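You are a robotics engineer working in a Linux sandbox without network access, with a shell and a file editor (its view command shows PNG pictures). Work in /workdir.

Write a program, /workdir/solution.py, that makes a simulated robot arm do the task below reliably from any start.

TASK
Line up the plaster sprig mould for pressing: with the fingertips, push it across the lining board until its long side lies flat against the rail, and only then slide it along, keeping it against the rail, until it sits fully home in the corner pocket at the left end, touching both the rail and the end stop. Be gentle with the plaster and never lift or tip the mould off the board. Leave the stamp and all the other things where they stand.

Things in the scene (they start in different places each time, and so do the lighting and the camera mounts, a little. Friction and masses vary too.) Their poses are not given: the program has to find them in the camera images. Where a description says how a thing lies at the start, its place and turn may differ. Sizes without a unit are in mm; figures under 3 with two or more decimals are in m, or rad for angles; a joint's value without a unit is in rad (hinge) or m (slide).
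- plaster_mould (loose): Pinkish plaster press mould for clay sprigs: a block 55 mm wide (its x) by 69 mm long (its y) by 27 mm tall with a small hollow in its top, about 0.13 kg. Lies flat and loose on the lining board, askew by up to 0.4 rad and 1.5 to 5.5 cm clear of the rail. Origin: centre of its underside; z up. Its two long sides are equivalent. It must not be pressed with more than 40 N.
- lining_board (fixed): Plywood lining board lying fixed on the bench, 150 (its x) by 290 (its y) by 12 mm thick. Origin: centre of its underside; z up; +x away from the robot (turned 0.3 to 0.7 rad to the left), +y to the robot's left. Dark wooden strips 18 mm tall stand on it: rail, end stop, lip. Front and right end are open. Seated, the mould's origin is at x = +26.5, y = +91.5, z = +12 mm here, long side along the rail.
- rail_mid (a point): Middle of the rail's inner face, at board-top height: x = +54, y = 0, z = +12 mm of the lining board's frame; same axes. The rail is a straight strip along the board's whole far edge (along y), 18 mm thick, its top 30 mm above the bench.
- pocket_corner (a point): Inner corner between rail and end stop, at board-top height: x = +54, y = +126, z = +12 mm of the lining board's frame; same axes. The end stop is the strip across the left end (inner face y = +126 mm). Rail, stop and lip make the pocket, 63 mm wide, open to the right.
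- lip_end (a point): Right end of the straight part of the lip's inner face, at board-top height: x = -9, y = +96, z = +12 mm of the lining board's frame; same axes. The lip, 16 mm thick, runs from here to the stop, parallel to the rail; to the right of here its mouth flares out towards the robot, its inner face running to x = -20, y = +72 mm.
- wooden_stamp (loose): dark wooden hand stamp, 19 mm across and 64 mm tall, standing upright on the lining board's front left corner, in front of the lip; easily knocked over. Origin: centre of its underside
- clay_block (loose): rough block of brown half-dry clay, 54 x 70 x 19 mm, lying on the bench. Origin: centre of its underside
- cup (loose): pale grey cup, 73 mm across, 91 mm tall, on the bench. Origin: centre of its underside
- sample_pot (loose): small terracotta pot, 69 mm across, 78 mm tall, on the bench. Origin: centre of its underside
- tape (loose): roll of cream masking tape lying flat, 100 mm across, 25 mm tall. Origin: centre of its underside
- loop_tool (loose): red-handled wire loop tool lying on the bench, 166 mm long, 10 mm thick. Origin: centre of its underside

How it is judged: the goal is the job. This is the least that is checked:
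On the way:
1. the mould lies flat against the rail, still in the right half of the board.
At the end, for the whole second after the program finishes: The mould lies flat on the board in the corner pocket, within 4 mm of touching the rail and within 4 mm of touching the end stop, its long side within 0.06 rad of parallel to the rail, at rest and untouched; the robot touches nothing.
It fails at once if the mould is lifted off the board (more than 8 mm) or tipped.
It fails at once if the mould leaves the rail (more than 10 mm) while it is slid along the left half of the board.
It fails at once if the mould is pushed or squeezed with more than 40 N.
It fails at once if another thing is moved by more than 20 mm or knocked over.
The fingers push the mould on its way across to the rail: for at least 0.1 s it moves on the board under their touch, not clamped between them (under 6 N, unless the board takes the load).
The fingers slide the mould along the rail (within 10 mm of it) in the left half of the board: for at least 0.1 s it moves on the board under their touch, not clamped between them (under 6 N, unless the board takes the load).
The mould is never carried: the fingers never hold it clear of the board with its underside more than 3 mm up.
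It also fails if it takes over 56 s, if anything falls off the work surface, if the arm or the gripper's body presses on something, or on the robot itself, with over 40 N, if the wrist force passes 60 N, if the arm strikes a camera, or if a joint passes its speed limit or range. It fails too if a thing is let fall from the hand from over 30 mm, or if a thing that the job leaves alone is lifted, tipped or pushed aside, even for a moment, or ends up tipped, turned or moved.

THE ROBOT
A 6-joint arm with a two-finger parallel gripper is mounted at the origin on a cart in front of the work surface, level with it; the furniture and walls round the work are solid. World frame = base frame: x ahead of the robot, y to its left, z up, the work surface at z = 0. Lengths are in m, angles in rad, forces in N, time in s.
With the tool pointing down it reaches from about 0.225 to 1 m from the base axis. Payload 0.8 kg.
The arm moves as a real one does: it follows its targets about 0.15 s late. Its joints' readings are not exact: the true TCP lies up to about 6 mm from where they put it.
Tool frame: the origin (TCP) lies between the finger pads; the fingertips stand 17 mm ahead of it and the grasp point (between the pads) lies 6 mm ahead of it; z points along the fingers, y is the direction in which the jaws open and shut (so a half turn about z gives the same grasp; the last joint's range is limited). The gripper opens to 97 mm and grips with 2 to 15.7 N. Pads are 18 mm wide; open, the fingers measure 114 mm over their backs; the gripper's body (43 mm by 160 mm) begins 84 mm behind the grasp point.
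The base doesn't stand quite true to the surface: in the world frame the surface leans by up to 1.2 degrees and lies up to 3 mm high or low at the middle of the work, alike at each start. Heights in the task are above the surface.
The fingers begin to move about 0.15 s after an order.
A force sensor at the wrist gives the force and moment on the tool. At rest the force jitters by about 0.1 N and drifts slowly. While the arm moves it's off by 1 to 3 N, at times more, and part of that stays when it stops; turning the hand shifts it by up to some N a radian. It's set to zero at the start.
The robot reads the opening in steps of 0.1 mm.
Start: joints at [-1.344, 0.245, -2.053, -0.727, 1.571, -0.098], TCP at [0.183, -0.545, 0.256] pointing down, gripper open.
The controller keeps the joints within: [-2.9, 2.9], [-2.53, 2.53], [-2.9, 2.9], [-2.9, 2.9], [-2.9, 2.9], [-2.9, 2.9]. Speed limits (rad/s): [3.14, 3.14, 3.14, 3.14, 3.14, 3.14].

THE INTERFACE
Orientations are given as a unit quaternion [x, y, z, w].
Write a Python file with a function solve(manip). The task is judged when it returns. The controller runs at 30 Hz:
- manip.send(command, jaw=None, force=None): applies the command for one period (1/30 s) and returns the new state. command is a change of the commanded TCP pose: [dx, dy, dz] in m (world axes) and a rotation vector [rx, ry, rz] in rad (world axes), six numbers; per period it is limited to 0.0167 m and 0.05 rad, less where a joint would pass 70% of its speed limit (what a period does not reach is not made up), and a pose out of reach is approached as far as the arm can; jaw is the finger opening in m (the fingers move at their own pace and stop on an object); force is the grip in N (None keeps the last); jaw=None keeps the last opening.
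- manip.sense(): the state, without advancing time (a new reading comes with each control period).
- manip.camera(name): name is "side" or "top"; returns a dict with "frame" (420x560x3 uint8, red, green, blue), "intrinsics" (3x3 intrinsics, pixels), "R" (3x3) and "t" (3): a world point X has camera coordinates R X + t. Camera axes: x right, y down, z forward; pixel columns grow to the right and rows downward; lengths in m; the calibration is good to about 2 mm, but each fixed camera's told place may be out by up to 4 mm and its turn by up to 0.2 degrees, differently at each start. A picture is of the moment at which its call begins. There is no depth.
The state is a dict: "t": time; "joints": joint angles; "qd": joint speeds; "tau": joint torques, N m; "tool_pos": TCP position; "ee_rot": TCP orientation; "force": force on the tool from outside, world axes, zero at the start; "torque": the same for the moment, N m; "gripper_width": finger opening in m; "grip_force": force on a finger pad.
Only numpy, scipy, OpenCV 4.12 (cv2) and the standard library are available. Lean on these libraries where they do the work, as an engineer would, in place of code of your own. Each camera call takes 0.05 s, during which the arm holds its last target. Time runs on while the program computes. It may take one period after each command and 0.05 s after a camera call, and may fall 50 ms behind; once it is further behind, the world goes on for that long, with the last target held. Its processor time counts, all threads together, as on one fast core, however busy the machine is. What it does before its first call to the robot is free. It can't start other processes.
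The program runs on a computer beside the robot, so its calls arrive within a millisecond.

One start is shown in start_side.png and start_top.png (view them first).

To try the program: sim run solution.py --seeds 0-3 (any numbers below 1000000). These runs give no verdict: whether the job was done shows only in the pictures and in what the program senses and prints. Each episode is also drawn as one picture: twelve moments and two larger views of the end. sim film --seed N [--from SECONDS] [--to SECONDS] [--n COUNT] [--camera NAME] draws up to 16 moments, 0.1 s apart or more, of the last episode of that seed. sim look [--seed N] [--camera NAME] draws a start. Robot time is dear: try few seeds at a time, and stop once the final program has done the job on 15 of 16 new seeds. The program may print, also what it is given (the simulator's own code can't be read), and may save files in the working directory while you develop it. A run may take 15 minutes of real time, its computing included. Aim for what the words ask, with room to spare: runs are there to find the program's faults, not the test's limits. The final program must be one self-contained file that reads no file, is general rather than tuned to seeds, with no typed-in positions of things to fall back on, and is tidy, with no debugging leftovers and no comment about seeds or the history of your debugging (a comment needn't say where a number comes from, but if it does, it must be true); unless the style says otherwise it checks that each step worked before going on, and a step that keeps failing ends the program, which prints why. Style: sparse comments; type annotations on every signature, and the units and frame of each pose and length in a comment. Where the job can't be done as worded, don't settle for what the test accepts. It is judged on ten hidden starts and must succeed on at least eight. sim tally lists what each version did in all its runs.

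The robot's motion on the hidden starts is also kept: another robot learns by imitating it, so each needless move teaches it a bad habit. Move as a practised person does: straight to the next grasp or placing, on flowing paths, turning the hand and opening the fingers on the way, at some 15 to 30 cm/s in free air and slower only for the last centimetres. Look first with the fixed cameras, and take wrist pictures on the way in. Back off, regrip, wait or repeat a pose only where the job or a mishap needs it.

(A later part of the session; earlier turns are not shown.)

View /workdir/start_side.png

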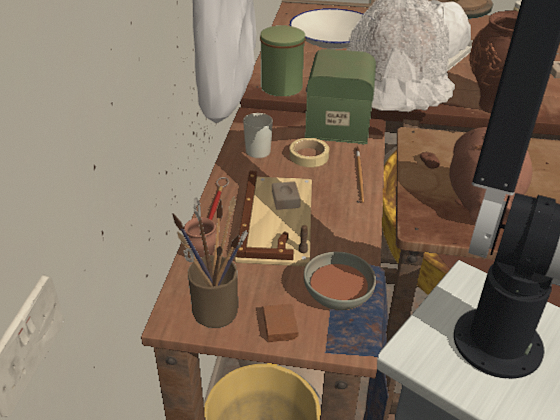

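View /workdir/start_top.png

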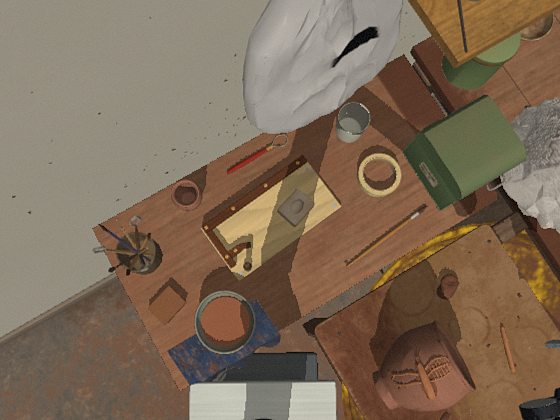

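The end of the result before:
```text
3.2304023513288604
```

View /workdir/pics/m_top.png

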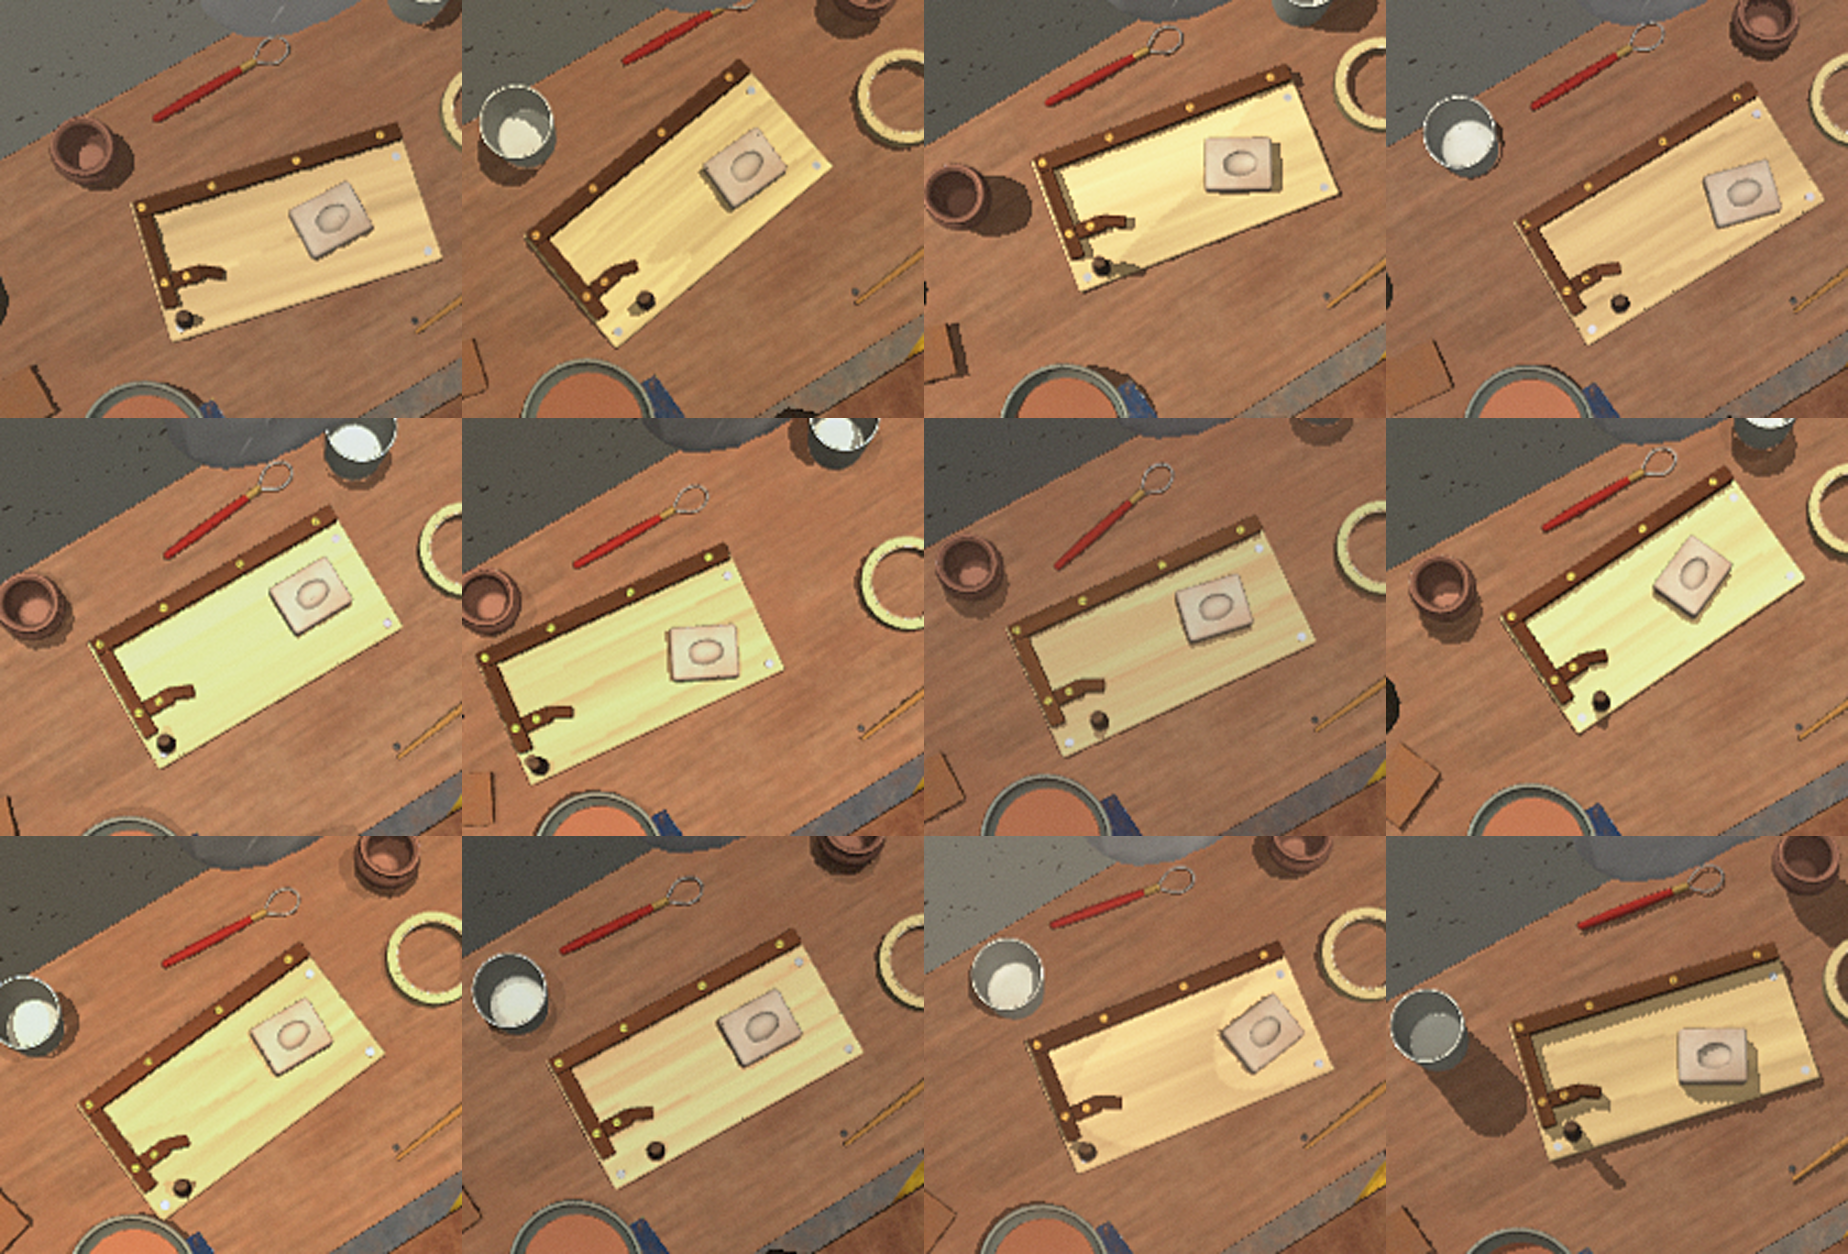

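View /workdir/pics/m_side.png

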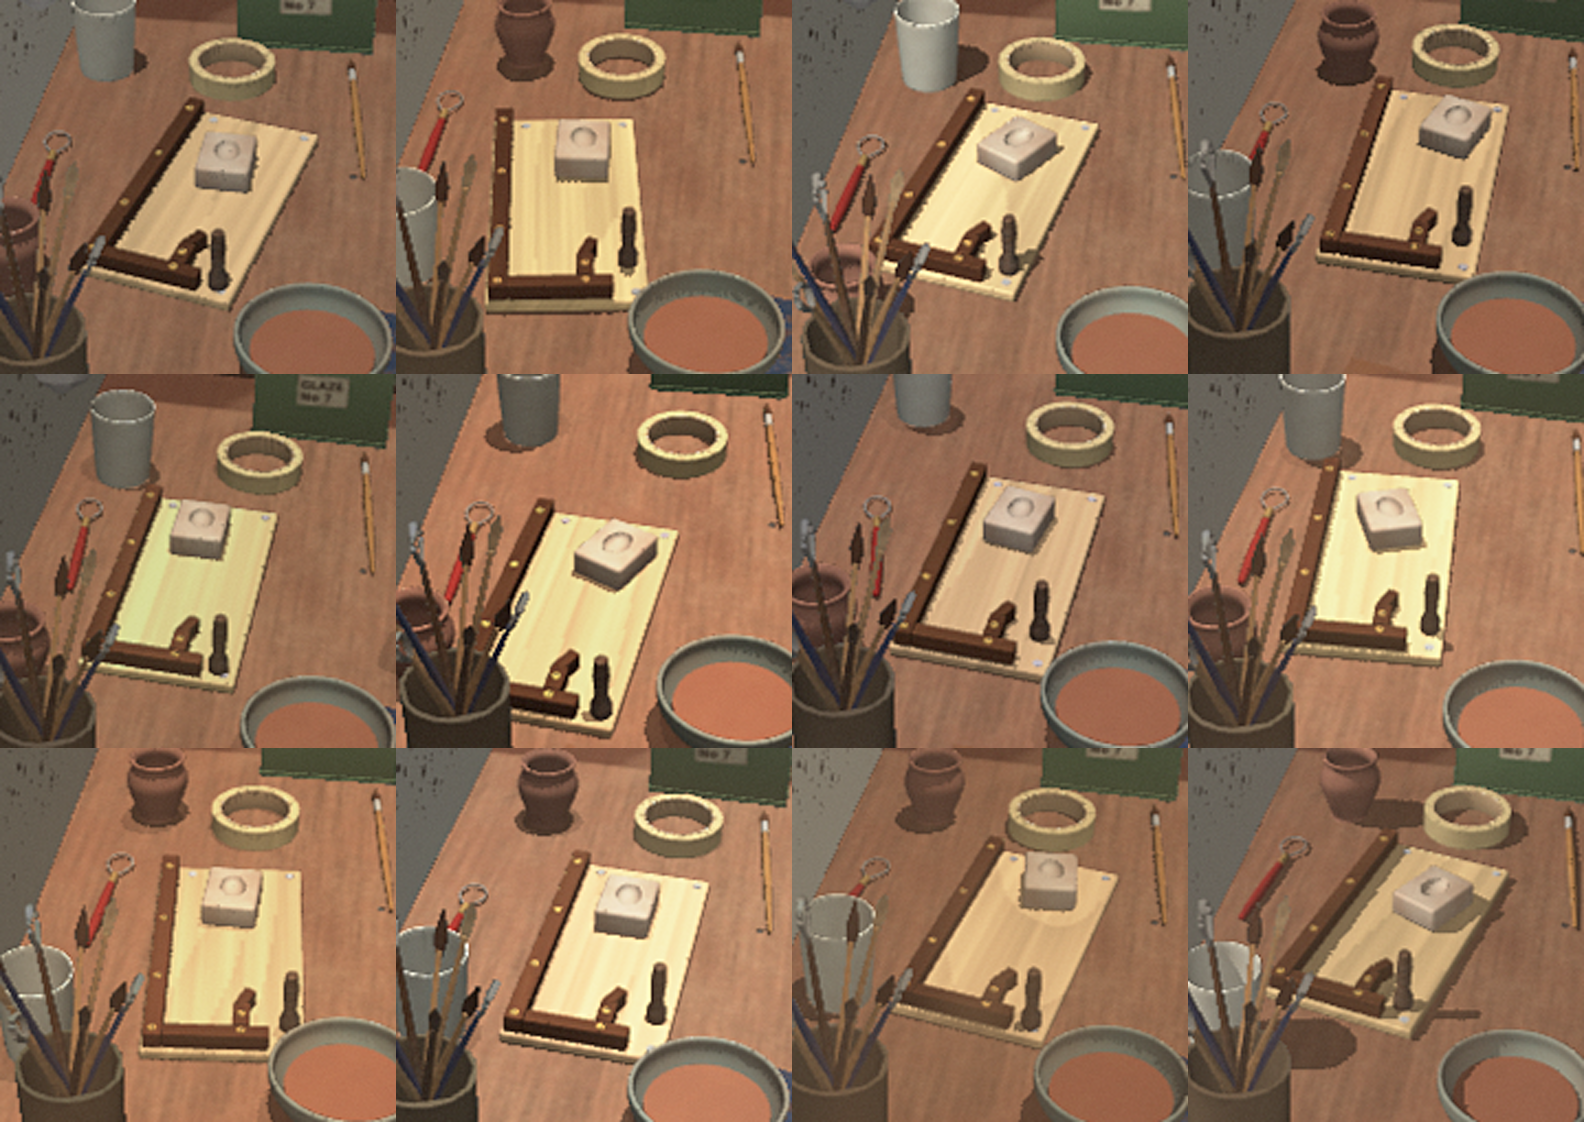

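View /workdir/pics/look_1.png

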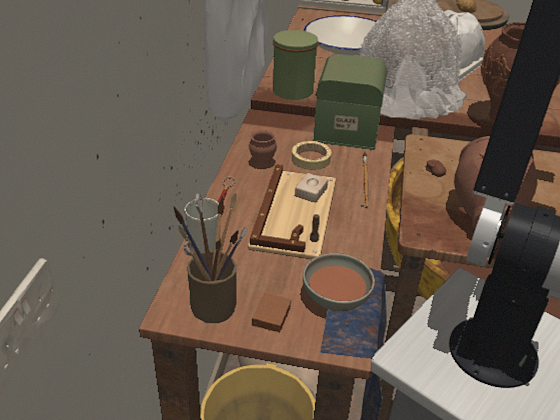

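```bash
cd /workdir; cat > feat.py <<'E'
import pickle,glob,cv2,numpy as np
fs=sorted(glob.glob('data/*.pkl'))
for cam,box in (('top',(170,120,380,310)),('side',(190,130,370,300))):
    rows=[]
    frames=[pickle.load(open(fs[i],'rb'))[cam]['frame'] for i in (2,4,6,11)]+[cv2.imread(f'start_{cam}.png')[...,::-1]]
    for fr in frames:
        im=fr[box[1]:box[3],box[0]:box[2]].astype(np.float32)+4
        L=np.log(im)
        a=np.clip((L[...,1]-L[...,0]+0.7)/0.8*255,0,255); b=np.clip((L[...,2]-L[...,1]+0.6)/0.7*255,0,255); c=np.clip((L[...,2]-L[...,0]+0.9)/1*255,0,255)
        rows.append(cv2.resize(np.vstack([im[...,::-1].clip(0,255)]+[np.dstack([x]*3) for x in (a,b,c)]).astype(np.uint8),None,fx=1.8,fy=1.8,interpolation=cv2.INTER_NEAREST))
    cv2.imwrite(f'pics/f_{cam}.png',np.hstack(rows))
d=pickle.load(open(fs[0],'rb'))
cv2.imwrite('pics/z.png',np.hstack([cv2.resize(d['top']['frame'][165:285,220:380,::-1],None,fx=6,fy=6,interpolation=cv2.INTER_NEAREST),cv2.resize(d['side']['frame'][165:285,210:350,::-1],None,fx=6,fy=6,interpolation=cv2.INTER_NEAREST)]))
E
python3 feat.py
```

View /workdir/pics/f_top.png

View /workdir/pics/f_side.png

View /workdir/pics/z.png

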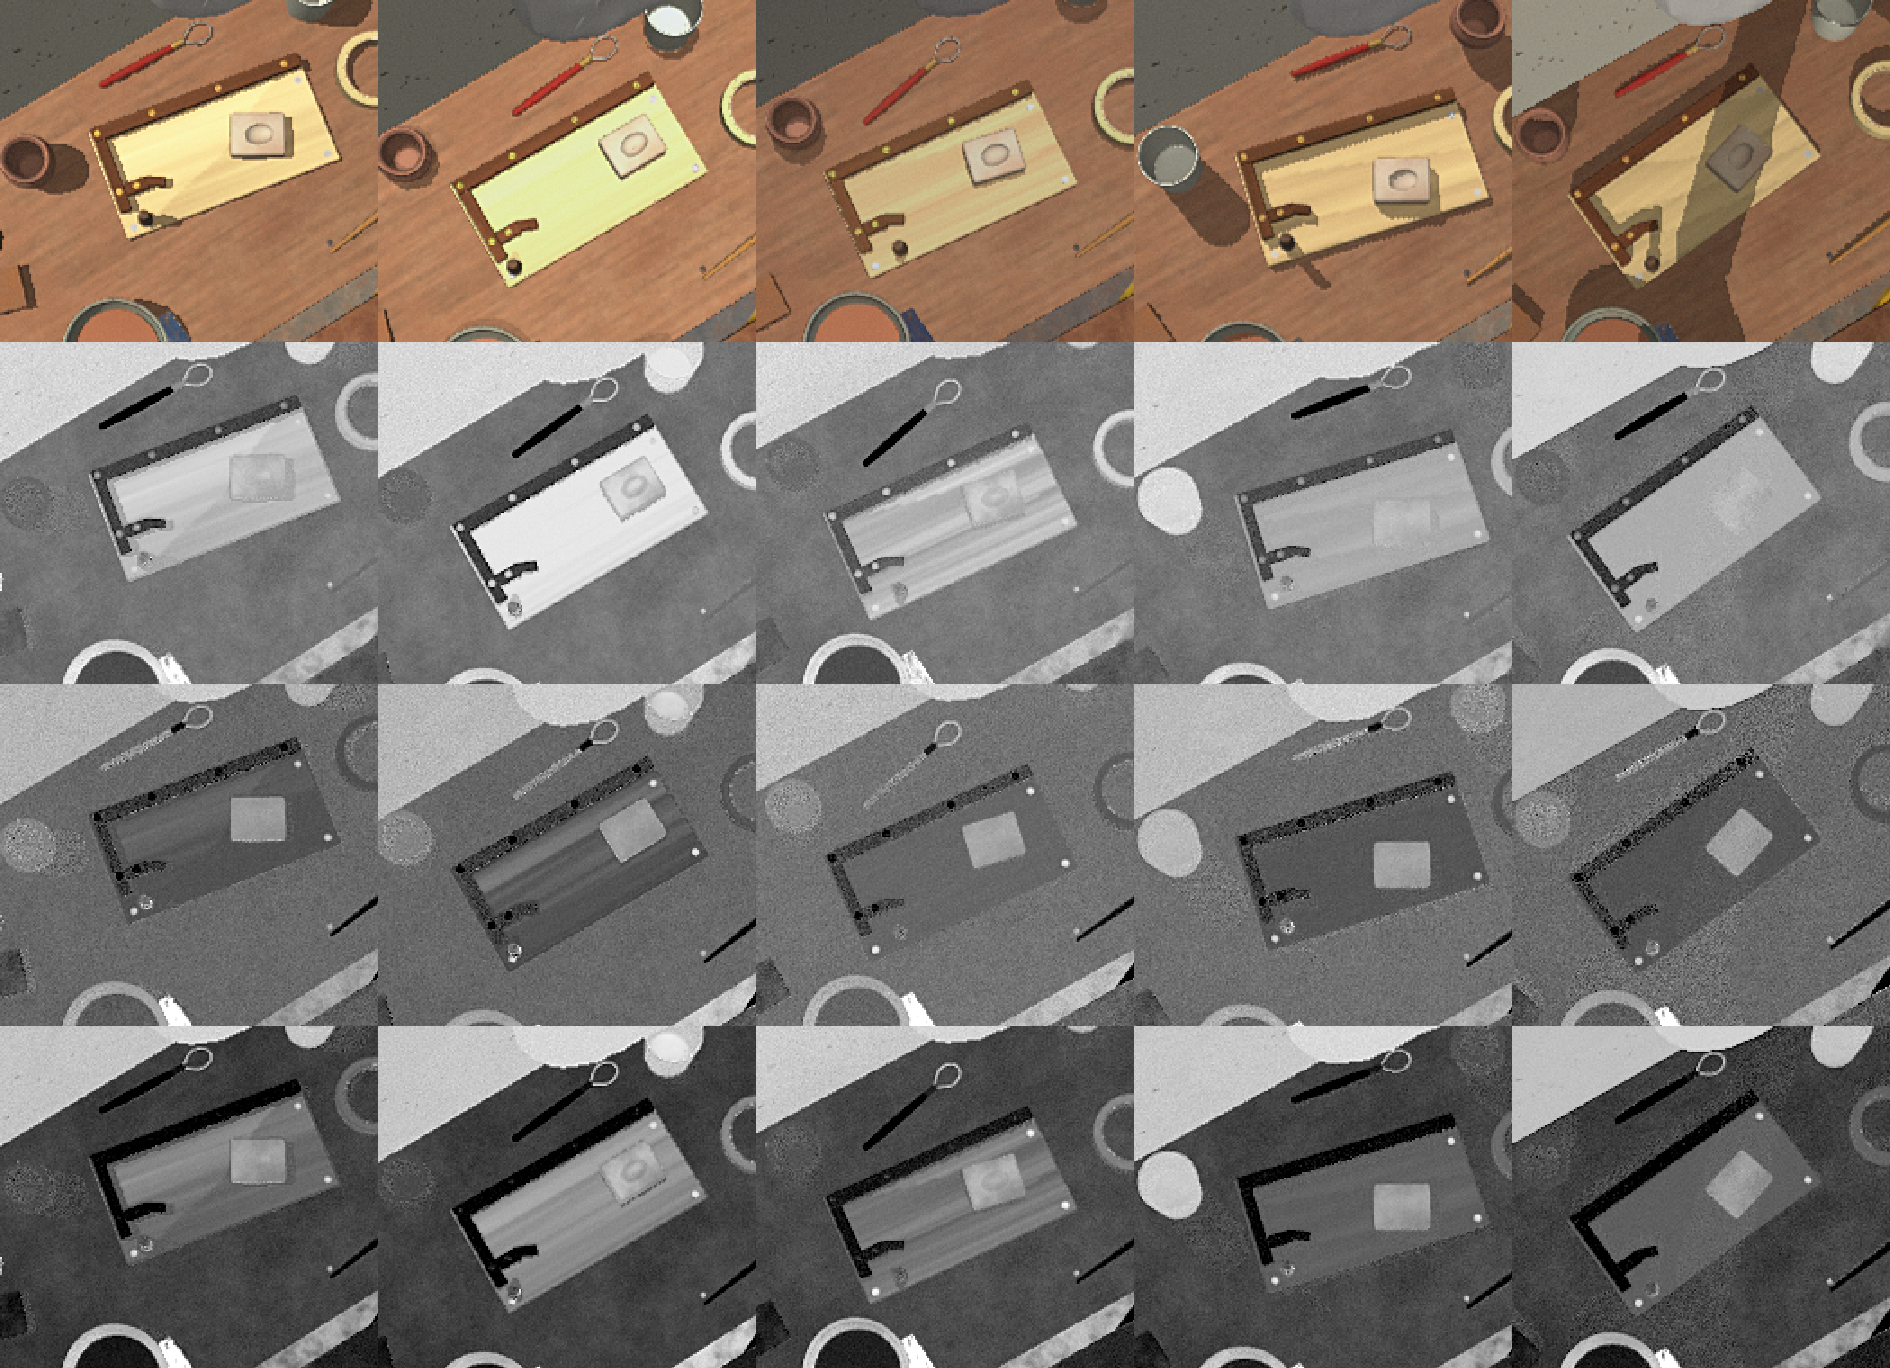

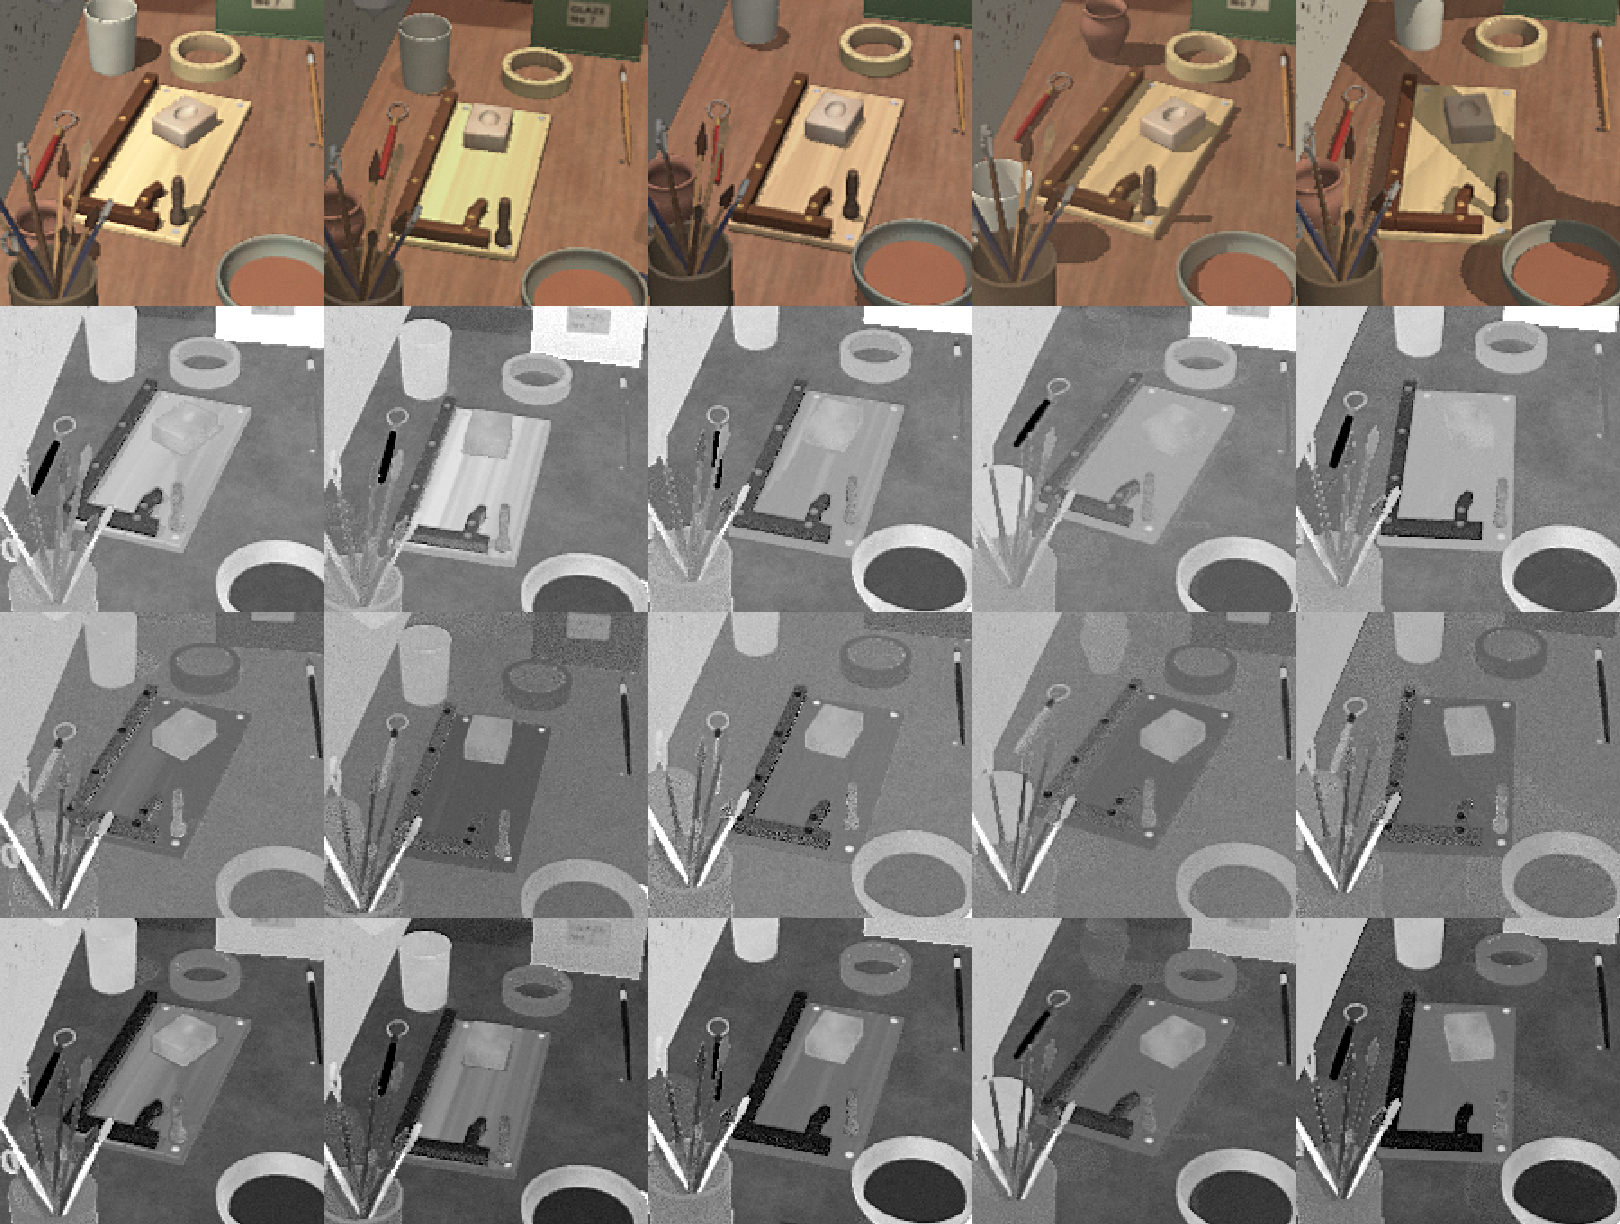

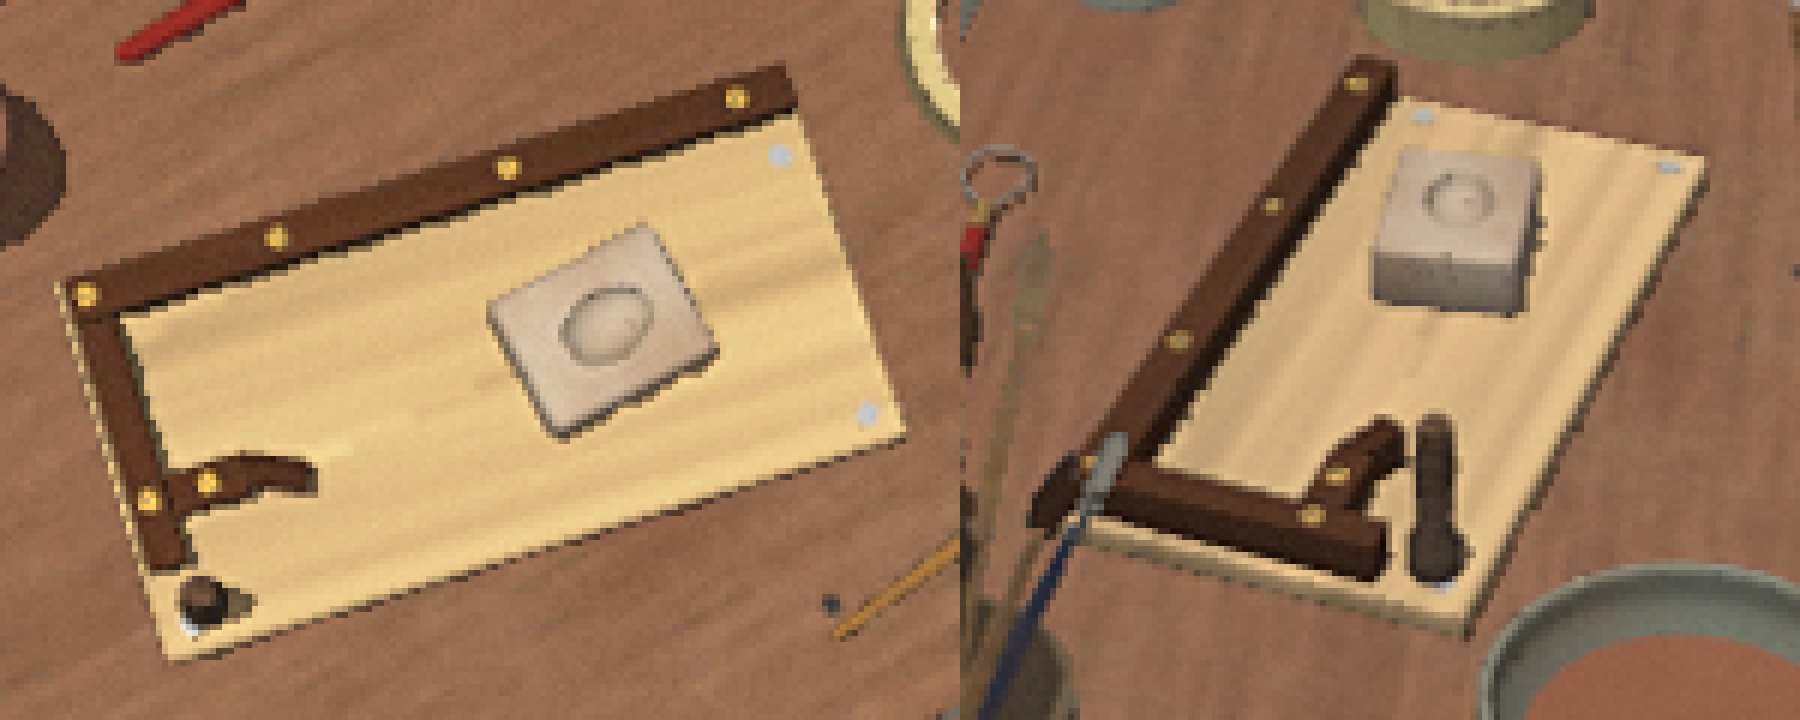

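```bash
cd /workdir; cat > vis.py <<'E'
"""Push a plaster mould against the rail of a lining board, then slide it home into the pocket.

Lengths are in m, angles in rad, forces in N, times in s. A planar pose is (x, y, yaw).
Board frame: origin under the board's centre, +x towards the rail, +y towards the pocket, z up.
"""
from __future__ import annotations

from dataclasses import dataclass
from typing import Any, Callable

import cv2
import numpy as np
from scipy.interpolate import BSpline
from scipy.optimize import minimize
from scipy.spatial.transform import Rotation

Array = np.ndarray

# Board and mould, m, board frame.
BOARD_HALF = np.array([0.075, 0.145])
BOARD_TOP = 0.012
STRIP_TOP = 0.030
RAIL_X = 0.054
STOP_Y = 0.126
MOULD_HALF = np.array([0.0275, 0.0345])
MOULD_TOP = BOARD_TOP + 0.027
SEAT = np.array([RAIL_X, STOP_Y]) - MOULD_HALF


class StepFailed(Exception):
    """A step did not work; the message says why."""


def turn(yaw: float) -> Array:
    c, s = np.cos(yaw), np.sin(yaw)
    return np.array([[c, -s, 0.0], [s, c, 0.0], [0.0, 0.0, 1.0]])


def place(points: Array, pose: Array) -> Array:
    """Points (m) in the frame at planar `pose`, expressed in that frame's parent."""
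    return points @ turn(pose[2]).T + [pose[0], pose[1], 0.0]


def prism(outline: list[tuple[float, float]], bottom: float, top: float) -> Array:
    """Corners (m) of an upright prism, in the frame of its outline."""
    return np.array([(x, y, z) for x, y in outline for z in (bottom, top)])


def box(low: Array | tuple[float, float], high: Array | tuple[float, float], bottom: float, top: float) -> Array:
    """Corners (m) of an upright box, in the frame of its xy limits."""
    return prism([(x, y) for x in (low[0], high[0]) for y in (low[1], high[1])], bottom, top)


# ---------------------------------------------------------------- vision

BENCH, PLYWOOD, STRIP, PLASTER = range(4)
SLAB = box(-BOARD_HALF, BOARD_HALF, 0.0, BOARD_TOP)
RAIL = box((RAIL_X, -BOARD_HALF[1]), (RAIL_X + 0.018, STOP_Y + 0.016), BOARD_TOP, STRIP_TOP)
POCKET = [
    box((-0.040, STOP_Y), (RAIL_X, STOP_Y + 0.016), BOARD_TOP, STRIP_TOP),
    box((-0.025, 0.096), (-0.009, STOP_Y), BOARD_TOP, STRIP_TOP),
    prism([(-0.009, 0.096), (-0.020, 0.072), (-0.034, 0.079), (-0.024, 0.102)], BOARD_TOP, STRIP_TOP),
]
MOULD = box(-MOULD_HALF, MOULD_HALF, BOARD_TOP, MOULD_TOP)


class View:
    """One picture, reduced to two log colour ratios (green/red, blue/green) that ignore shadows."""

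    def __init__(self, shot: dict[str, Any]) -> None:
        rot, t = np.asarray(shot["R"]), np.asarray(shot["t"])
        self.matrix = np.asarray(shot["intrinsics"]) @ np.column_stack([rot, t])
        self.eye = -rot.T @ t  # m, world frame
        self.chroma = np.diff(np.log(shot["frame"].astype(np.float32) + 4.0), axis=2)

    def project(self, points: Array) -> Array:
        """Pixels of points given in m, world frame."""
        image = points @ self.matrix[:, :3].T + self.matrix[:, 3]
        return image[:, :2] / image[:, 2:]

    def search(self, feature: Array, template: Array, cell: float, height: float,
               centre: Array, reach: float, yaws: Array) -> tuple[Array, float]:
        """Best planar world pose (m, rad) and match score of a template lying at `height` (m).

        The template has x along its columns and `cell` m per pixel; `centre` is a world xy (m).
        """
        size = int(2 * reach / cell)
        grid = np.array([[cell, 0, -reach], [0, cell, -reach], [0, 0, height]])
        found = []
        for yaw in yaws:
            plane = turn(yaw) @ grid
            plane[:2, 2] += centre
            homography = self.matrix @ np.vstack([plane, [0, 0, 1]])
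            flat = cv2.warpPerspective(feature, homography, (size, size), borderMode=cv2.BORDER_REFLECT,
                                       flags=cv2.INTER_LINEAR | cv2.WARP_INVERSE_MAP)
            _, score, _, corner = cv2.minMaxLoc(cv2.matchTemplate(flat, template, cv2.TM_CCOEFF_NORMED))
            middle = corner + (np.array(template.shape[::-1]) - 1) / 2
            found.append((np.append(plane[:2] @ [*middle, 1], yaw), score))
        return max(found, key=lambda match: match[1])

    def fit(self, scene: Callable[[Array], list[tuple[int, Array]]], guess: Array, body: Array,
            margin: int) -> Array:
        """Refine a planar pose (m, rad) until the drawn `scene` matches the picture.

        Pixels within `margin` of the outline of `body` (m, world frame) are compared.
        """
        fine = 4
        outline = self.project(body)
        low = np.maximum(outline.min(axis=0).astype(int) - margin, 0)
        high = np.minimum(outline.max(axis=0).astype(int) + margin, self.chroma.shape[1::-1])
        seen = np.ascontiguousarray(self.chroma[low[1]:high[1], low[0]:high[0]])
        rows, cols = seen.shape[:2]

        def draw(solids: list[tuple[int, Array]], shades: Array) -> Array:
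            canvas = np.empty((rows * fine, cols * fine), np.uint8)
            canvas[:] = shades[BENCH]
            for kind, corners in solids:
                pixels = (self.project(corners) - low + 0.5) * fine - 0.5
                hull = cv2.convexHull(np.round(pixels * 16).astype(np.int32))
                cv2.fillConvexPoly(canvas, hull, int(shades[kind]), shift=4)
            return cv2.resize(canvas, (cols, rows), interpolation=cv2.INTER_AREA)

        inside = draw([(PLYWOOD, body)], np.array([0, 1]))
        near = cv2.dilate(inside, cv2.getStructuringElement(cv2.MORPH_ELLIPSE, (2 * margin + 1,) * 2)) > 0
        raise NotImplementedError
E
cat > rect.py <<'E'
import pickle,glob,cv2,numpy as np
from vis import *
fs=sorted(glob.glob('data/*.pkl'))
cell=.004
xs,ys=np.meshgrid((np.arange(48)-23.5)*cell,(np.arange(82)-40.5)*cell)
T=((abs(xs)<.075)&(abs(ys)<.145)).astype(np.float32)
T[(T>0)&((xs>.054)|((ys>.126)&(xs>-.04)))]=-.5
acc=[]
for f in fs:
    d=pickle.load(open(f,'rb'));v=View(d['top'])
    p,s=v.search(np.ascontiguousarray(v.chroma[...,0]),T,cell,.015,np.array([.5,0]),.4,np.arange(.2,.81,.01))
    print(p.round(3),round(s,2))
    c=.0005
    plane=turn(p[2])@np.array([[c,0,-.1],[0,c,-.17],[0,0,.03]]);plane[:2,2]+=p[:2]
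    acc.append(cv2.warpPerspective(d['top']['frame'],v.matrix@np.vstack([plane,[0,0,1]]),(400,680),flags=cv2.INTER_CUBIC|cv2.WARP_INVERSE_MAP))
m=np.mean(acc,0).astype(np.uint8)[...,::-1].copy()
for x in range(0,400,20): m[::4,x]=255
for y in range(0,680,20): m[y,::4]=255
cv2.imwrite('pics/z.png',cv2.resize(m,None,fx=1.6,fy=1.6))
E
python3 rect.py
```

View /workdir/pics/z.png

```text
[ 0.504 -0.06   0.31 ] 0.91
[ 0.505 -0.009  0.68 ] 0.91
[ 0.543 -0.046  0.33 ] 0.9
[ 0.505 -0.069  0.53 ] 0.9
[ 0.523 -0.04   0.49 ] 0.91
[0.482 0.047 0.41 ] 0.88
[ 0.495 -0.031  0.46 ] 0.89
[ 0.548 -0.037  0.61 ] 0.9
[ 0.484 -0.023  0.61 ] 0.89
[ 0.493 -0.051  0.48 ] 0.87
[ 0.5   -0.062  0.36 ] 0.92
[ 0.525 -0.061  0.3  ] 0.91
```

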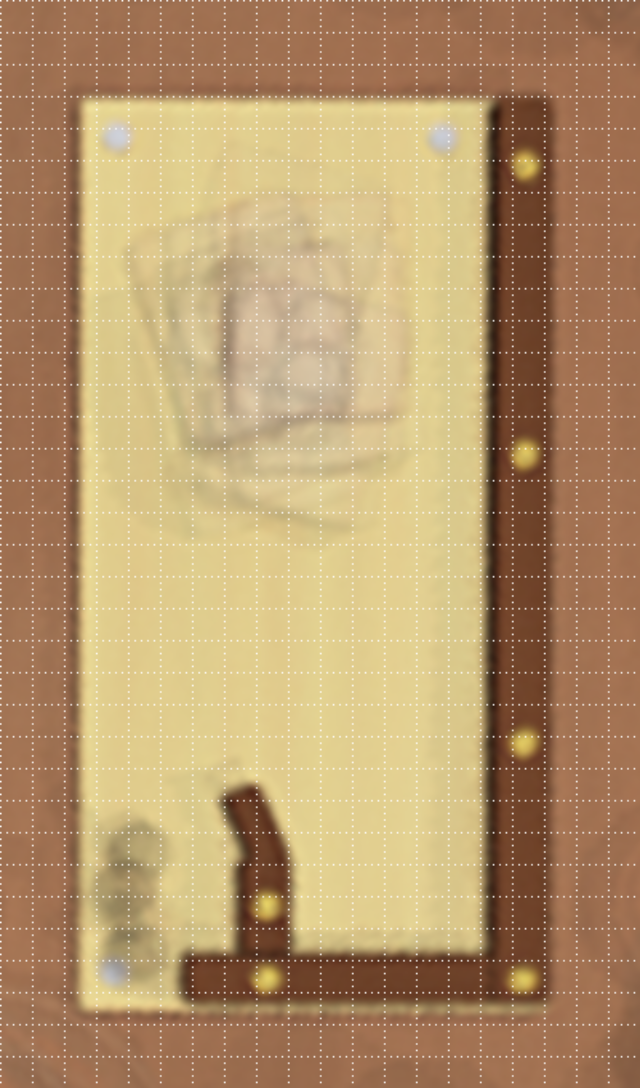

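```bash
cd /workdir; python3 - <<'E'
s=open('vis.py').read()
s=s[:s.index("    def fit(self")]
s=s.replace("box((RAIL_X, -BOARD_HALF[1]), (RAIL_X + 0.018, STOP_Y + 0.016)","box((RAIL_X, -0.142), (RAIL_X + 0.018, 0.142)")
s=s.replace("box((-0.040, STOP_Y), (RAIL_X, STOP_Y + 0.016)","box((-0.043, STOP_Y), (RAIL_X, 0.142)")
s=s.replace("(-0.034, 0.079), (-0.024, 0.102)","(-0.031, 0.077), (-0.021, 0.101)")
s=s.replace("Array = np.ndarray\n","Array = np.ndarray\nScene = list[tuple[int, Array]]  # (material, convex solid's corners in m, world frame), back to front\n")
s+='''    def fit(self, scene: Callable[[Array], Scene], guess: Array, body: Array) -> tuple[Array, Array]:
        """Refine a planar pose (m, rad) until its drawn `scene` matches the picture.

        Only pixels near `body` (corners, m, world frame) count. Also returns, for each material,
        the share of its pixels that have that material's colour.
        """
        fine, margin, gain = 4, 7, 120.0
        outline = self.project(body)
        low = np.maximum(outline.min(axis=0).astype(int) - margin, 0)
        high = np.minimum(outline.max(axis=0).astype(int) + margin, self.chroma.shape[1::-1])
        seen = np.clip((self.chroma[low[1]:high[1], low[0]:high[0]] + 1.5) * gain, 0, 255)
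        rows, cols = seen.shape[:2]

        def draw(solids: Scene, colours: Array, scale: int) -> Array:
            canvas = np.empty((rows * scale, cols * scale, 2), np.uint8)
            cv2.rectangle(canvas, (0, 0), (cols * scale, rows * scale), colours[BENCH].tolist(), cv2.FILLED)
            for material, corners in solids:
                pixels = (self.project(corners) - low + 0.5) * scale - 0.5
                hull = cv2.convexHull(np.round(pixels * 16).astype(np.int32))
                cv2.fillConvexPoly(canvas, hull, colours[material].tolist(), shift=4)
            return cv2.resize(canvas, (cols, rows), interpolation=cv2.INTER_AREA)

        ids = np.repeat(np.arange(4)[:, None], 2, axis=1)
        near = cv2.dilate(draw([(PLYWOOD, body)], ids, 1)[..., 0], None, iterations=margin) > 0
        labels = draw(scene(guess), ids, 1)[..., 0]
        colours = np.array([np.median(seen[labels == m], axis=0) if (labels == m).any() else (0, 0)
                            for m in range(4)])
        weight = near.astype(np.float32)

        def misfit(pose: Array) -> float:
            error = draw(scene(pose), colours, fine) - seen
            square = error[..., 0] ** 2 + error[..., 1] ** 2
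            return float(np.vdot(weight, np.log1p(square / (0.15 * gain) ** 2)))

        unit = np.array([0.002, 0.002, 0.002 / np.ptp(body[:, :2], axis=0).max() * 2])
        steps = minimize(lambda step: misfit(guess + step * unit), np.zeros(3), method="Nelder-Mead",
                         options={"initial_simplex": np.vstack([np.zeros(3), np.eye(3)]) - 0.25,
                                  "xatol": 0.08, "fatol": np.inf, "maxfev": 90})
        pose = guess + steps.x * unit
        labels = draw(scene(pose), ids, 1)[..., 0]
        nearest = np.linalg.norm(seen[:, :, None] - colours, axis=3).argmin(axis=2)
        return pose, np.array([(nearest[labels == m] == m).sum() / max((labels == m).sum(), 1) for m in range(4)])


def board_scene(board: Array, mould: Array | None = None) -> Scene:
    """The board at a planar world pose and, if given, the mould at a planar board-frame pose (m, rad)."""
    solids = [(PLYWOOD, SLAB), (STRIP, RAIL)]
    if mould is not None:
        solids.append((PLASTER, place(MOULD, mould)))
    solids += [(STRIP, strip) for strip in POCKET]
    return [(material, place(corners, board)) for material, corners in solids]


def template_grid(half: Array, cell: float) -> list[Array]:
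    """x and y (m) of the cells of a template centred on the origin, reaching `half` (m) each way."""
    return np.meshgrid(*(np.arange(-n, n + 1) * cell for n in np.round(half / cell)))


def find_board(top: View) -> Array:
    """Rough planar world pose of the board (m, rad)."""
    cell = 0.005
    x, y = template_grid(BOARD_HALF + 0.02, cell)
    template = ((abs(x) < BOARD_HALF[0]) & (abs(y) < BOARD_HALF[1])).astype(np.float32)
    template[(template > 0) & ((x > RAIL_X) | (y > STOP_Y))] = -0.5
    middle = top.ground((np.array(top.chroma.shape[1::-1]) - 1) / 2)
    pose, score = top.search(cv2.blur(top.chroma[..., 0], (2, 2)), template, cell, BOARD_TOP,
                             middle, 0.45, np.arange(0.2, 0.81, 0.05))
    if score < 0.55:
        raise StepFailed(f"the lining board is not in view (match {score:.2f})")
    return pose


def find_mould(view: View, board: Array) -> Array:
    """Rough planar pose of the mould (m, rad, board frame); `board` is a planar world pose."""
    cell = 0.002
    x, y = template_grid(MOULD_HALF + 0.008, cell)
    template = ((abs(x) < MOULD_HALF[0]) & (abs(y) < MOULD_HALF[1])).astype(np.float32)
    on_board = np.zeros(view.chroma.shape[:2], np.uint8)
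    space = place(box(-BOARD_HALF, BOARD_HALF, BOARD_TOP, MOULD_TOP), board)
    cv2.fillConvexPoly(on_board, cv2.convexHull(np.round(view.project(space)).astype(np.int32)), 1)
    pink = view.chroma[..., 1] - 0.3 * abs(view.chroma[..., 0] + 0.13)
    plain = np.median(pink[on_board > 0])
    pink = np.where(on_board > 0, np.maximum(pink, plain), plain)
    pose, score = view.search(pink, template, cell, MOULD_TOP - 0.01, board[:2], 0.19,
                              board[2] + np.arange(-0.6, 0.61, 0.1), floor=0.02)
    if score < 0.55:
        raise StepFailed(f"the mould is not in view (match {score:.2f})")
    return turn(-board[2]) @ (pose - board)
'''
s=s.replace('''    def search(self''','''    def ground(self, pixel: Array) -> Array:
        """World xy (m) at which the ray through `pixel` meets the bench."""
        point = np.linalg.solve(self.matrix[:, [0, 1, 3]], [*pixel, 1.0])
        return point[:2] / point[2]

    def search(self''')
s=s.replace(", floor=0.02","")
s=s.replace('''            _, score, _, corner = cv2.minMaxLoc(cv2.matchTemplate(flat, template, cv2.TM_CCOEFF_NORMED))
''','''            _, score, _, corner = cv2.minMaxLoc(cv2.matchTemplate(flat, template, cv2.TM_CCOEFF_NORMED))
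''')
open('vis.py','w').write(s)
E
cat > tv.py <<'E'
import pickle,glob,cv2,numpy as np,time
from vis import *
cv2.setNumThreads(1)
np.set_printoptions(precision=1,suppress=True,linewidth=200)
fs=sorted(glob.glob('data/*.pkl'));ims=[]
for f in fs:
    d=pickle.load(open(f,'rb'));t0=time.process_time();V=[View(d['top']),View(d['side'])]
    b=find_board(V[0]);t1=time.process_time()
    m=find_mould(V[0],b);t2=time.process_time()
    B=[];M=[];Q=[]
    for v in V:
        bb,q=v.fit(lambda p:board_scene(p,m),B[0] if B else b,place(SLAB,b));B.append(bb)
        mm,q2=v.fit(lambda p:board_scene(bb,p),M[0] if M else m,place(place(MOULD,m),bb));M.append(mm);Q+=[q[1],q2[3]]
    t3=time.process_time()
    print(B[0]*1e3,'coarse',(b-B[0])*1e3,'side',(B[1]-B[0])*1e3,'| M',M[0]*1e3,(m-M[0])*1e3,(M[1]-M[0])*1e3,np.array(Q)*100,'%.2f %.2f %.2f'%(t1-t0,t2-t1,t3-t2))
    row=[]
    for v,n,bb,mm in zip(V,('top','side'),B,M):
        c=v.project(np.array([[*bb[:2],0]]))[0].astype(int)-[80,70]
        im=cv2.resize(d[n]['frame'][c[1]:c[1]+140,c[0]:c[0]+160,::-1],None,fx=3,fy=3,interpolation=cv2.INTER_NEAREST)
        for k,pts in board_scene(bb,mm):
            cv2.polylines(im,[cv2.convexHull(np.round(((v.project(pts)-c+.5)*3-.5)*16).astype(np.int32))],True,(255,0,0),1,cv2.LINE_AA,4)
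        row.append(im)
    ims.append(np.hstack(row))
cv2.imwrite('pics/z.png',np.vstack([np.hstack(ims[i:i+2]) for i in (0,2,4)]))
E
python3 tv.py
```

View /workdir/pics/z.png

```text
[505.3 -58.  312.1] coarse [  1.6  -1.9 -12.1] side [-7.7  6.4 -2.1] | M [ -6.8 -45.  188.1] [-0.9  2.6 11.9] [ 0.6 -0.2 42.1] [97.3 89.  90.4 84.3] 0.02 0.01 0.06
[504.   -6.  680.8] coarse [ 1.9 -1.7 19.2] side [ 2.9 -8.7  1.8] | M [-20.1 -71.3 -67.7] [ -0.8   3.1 -32.3] [ 0.2 -1.3 11.2] [96.5 88.1 89.5 88.7] 0.02 0.01 0.06
[544.3 -45.4 340.5] coarse [ 2.3 -3.   9.5] side [0.5 5.8 2.5] | M [ -13.5  -54.6 -355.3] [ -1.3   4.3 -44.7] [ 0.6 -1.4 61.8] [96.9 85.4 89.4 83.2] 0.01 0.01 0.06
[505.9 -66.2 538.4] coarse [ 0.6 -1.7 11.6] side [ 3.2 -3.4  1.8] | M [ -26.7  -71.4 -289.3] [ -0.9   2.5 -10.7] [-0.3 -2.6 64.7] [97.  87.2 93.3 87.8] 0.01 0.01 0.06
[524.5 -38.5 497.7] coarse [ 0.2 -2.3  2.3] side [4.1 0.9 5.1] | M [ -2.  -74.7  22.6] [  0.    2.7 -22.6] [-0.7  1.2 48.1] [95.5 84.7 90.4 86.1] 0.02 0.01 0.07
[483.2  51.1 412.5] coarse [ -1.3  -2.7 -12.5] side [ 2.1 -1.1  4.9] | M [ -27.   -73.6 -344.8] [  2.9   1.3 -55.2] [-1.3  0.6 37.9] [95.2 86.7 80.5 85. ] 0.01 0.01 0.06
[497.2 -29.6 456.1] coarse [ 2.5 -2.8 -6.1] side [ 2.  -0.2 -1.6] | M [  -1.7  -60.1 -131.1] [ 0.1  4.  31.1] [-0.1 -1.3 48.9] [96.2 88.3 93.7 86.4] 0.01 0.01 0.06
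[550.  -35.7 610.6] coarse [  0.7  -3.7 -10.6] side [-7.8  9.   6.8] | M [ -9.7 -43.7 349.6] [ 3.5  1.9 50.4] [  0.6   2.4 -89.4] [93.4 89.3 85.9 83.2] 0.02 0.01 0.07
[485.2 -22.6 613.6] coarse [ -0.9  -3.5 -13.6] side [ 2.6 -9.4 -0.3] | M [ -4.2 -72.6 -93.6] [ 3.2  2.3 -6.4] [ 0.2 -1.8 23.4] [94.8 87.5 86.5 87.1] 0.01 0.01 0.06
[492.3 -49.1 486.8] coarse [-2.2 -2.7 13.2] side [ 0.6 -0.3  9.1] | M [ -3.  -60.4   4.4] [ 3.   0.4 -4.4] [-0.9 -1.3  8.7] [94.6 87.8 80.6 83.9] 0.02 0.01 0.05
[500.6 -59.9 362.9] coarse [  1.7  -0.4 -12.9] side [-0.5  3.6 -0.5] | M [-14.9 -87.1 261.2] [-0.3  0.8 38.8] [ 0.4 -2.9 -9.9] [97.1 90.2 94.5 88.8] 0.02 0.01 0.05
[525.5 -59.7 314.2] coarse [-0.8 -2.1 35.8] side [15.  -1.6  5.5] | M [ -25.4  -43.8 -298.1] [ 0.3  3.4 -1.9] [ 1.1 -1.5 62.9] [97.4 87.9 90.6 86.1] 0.02 0.01 0.07
```

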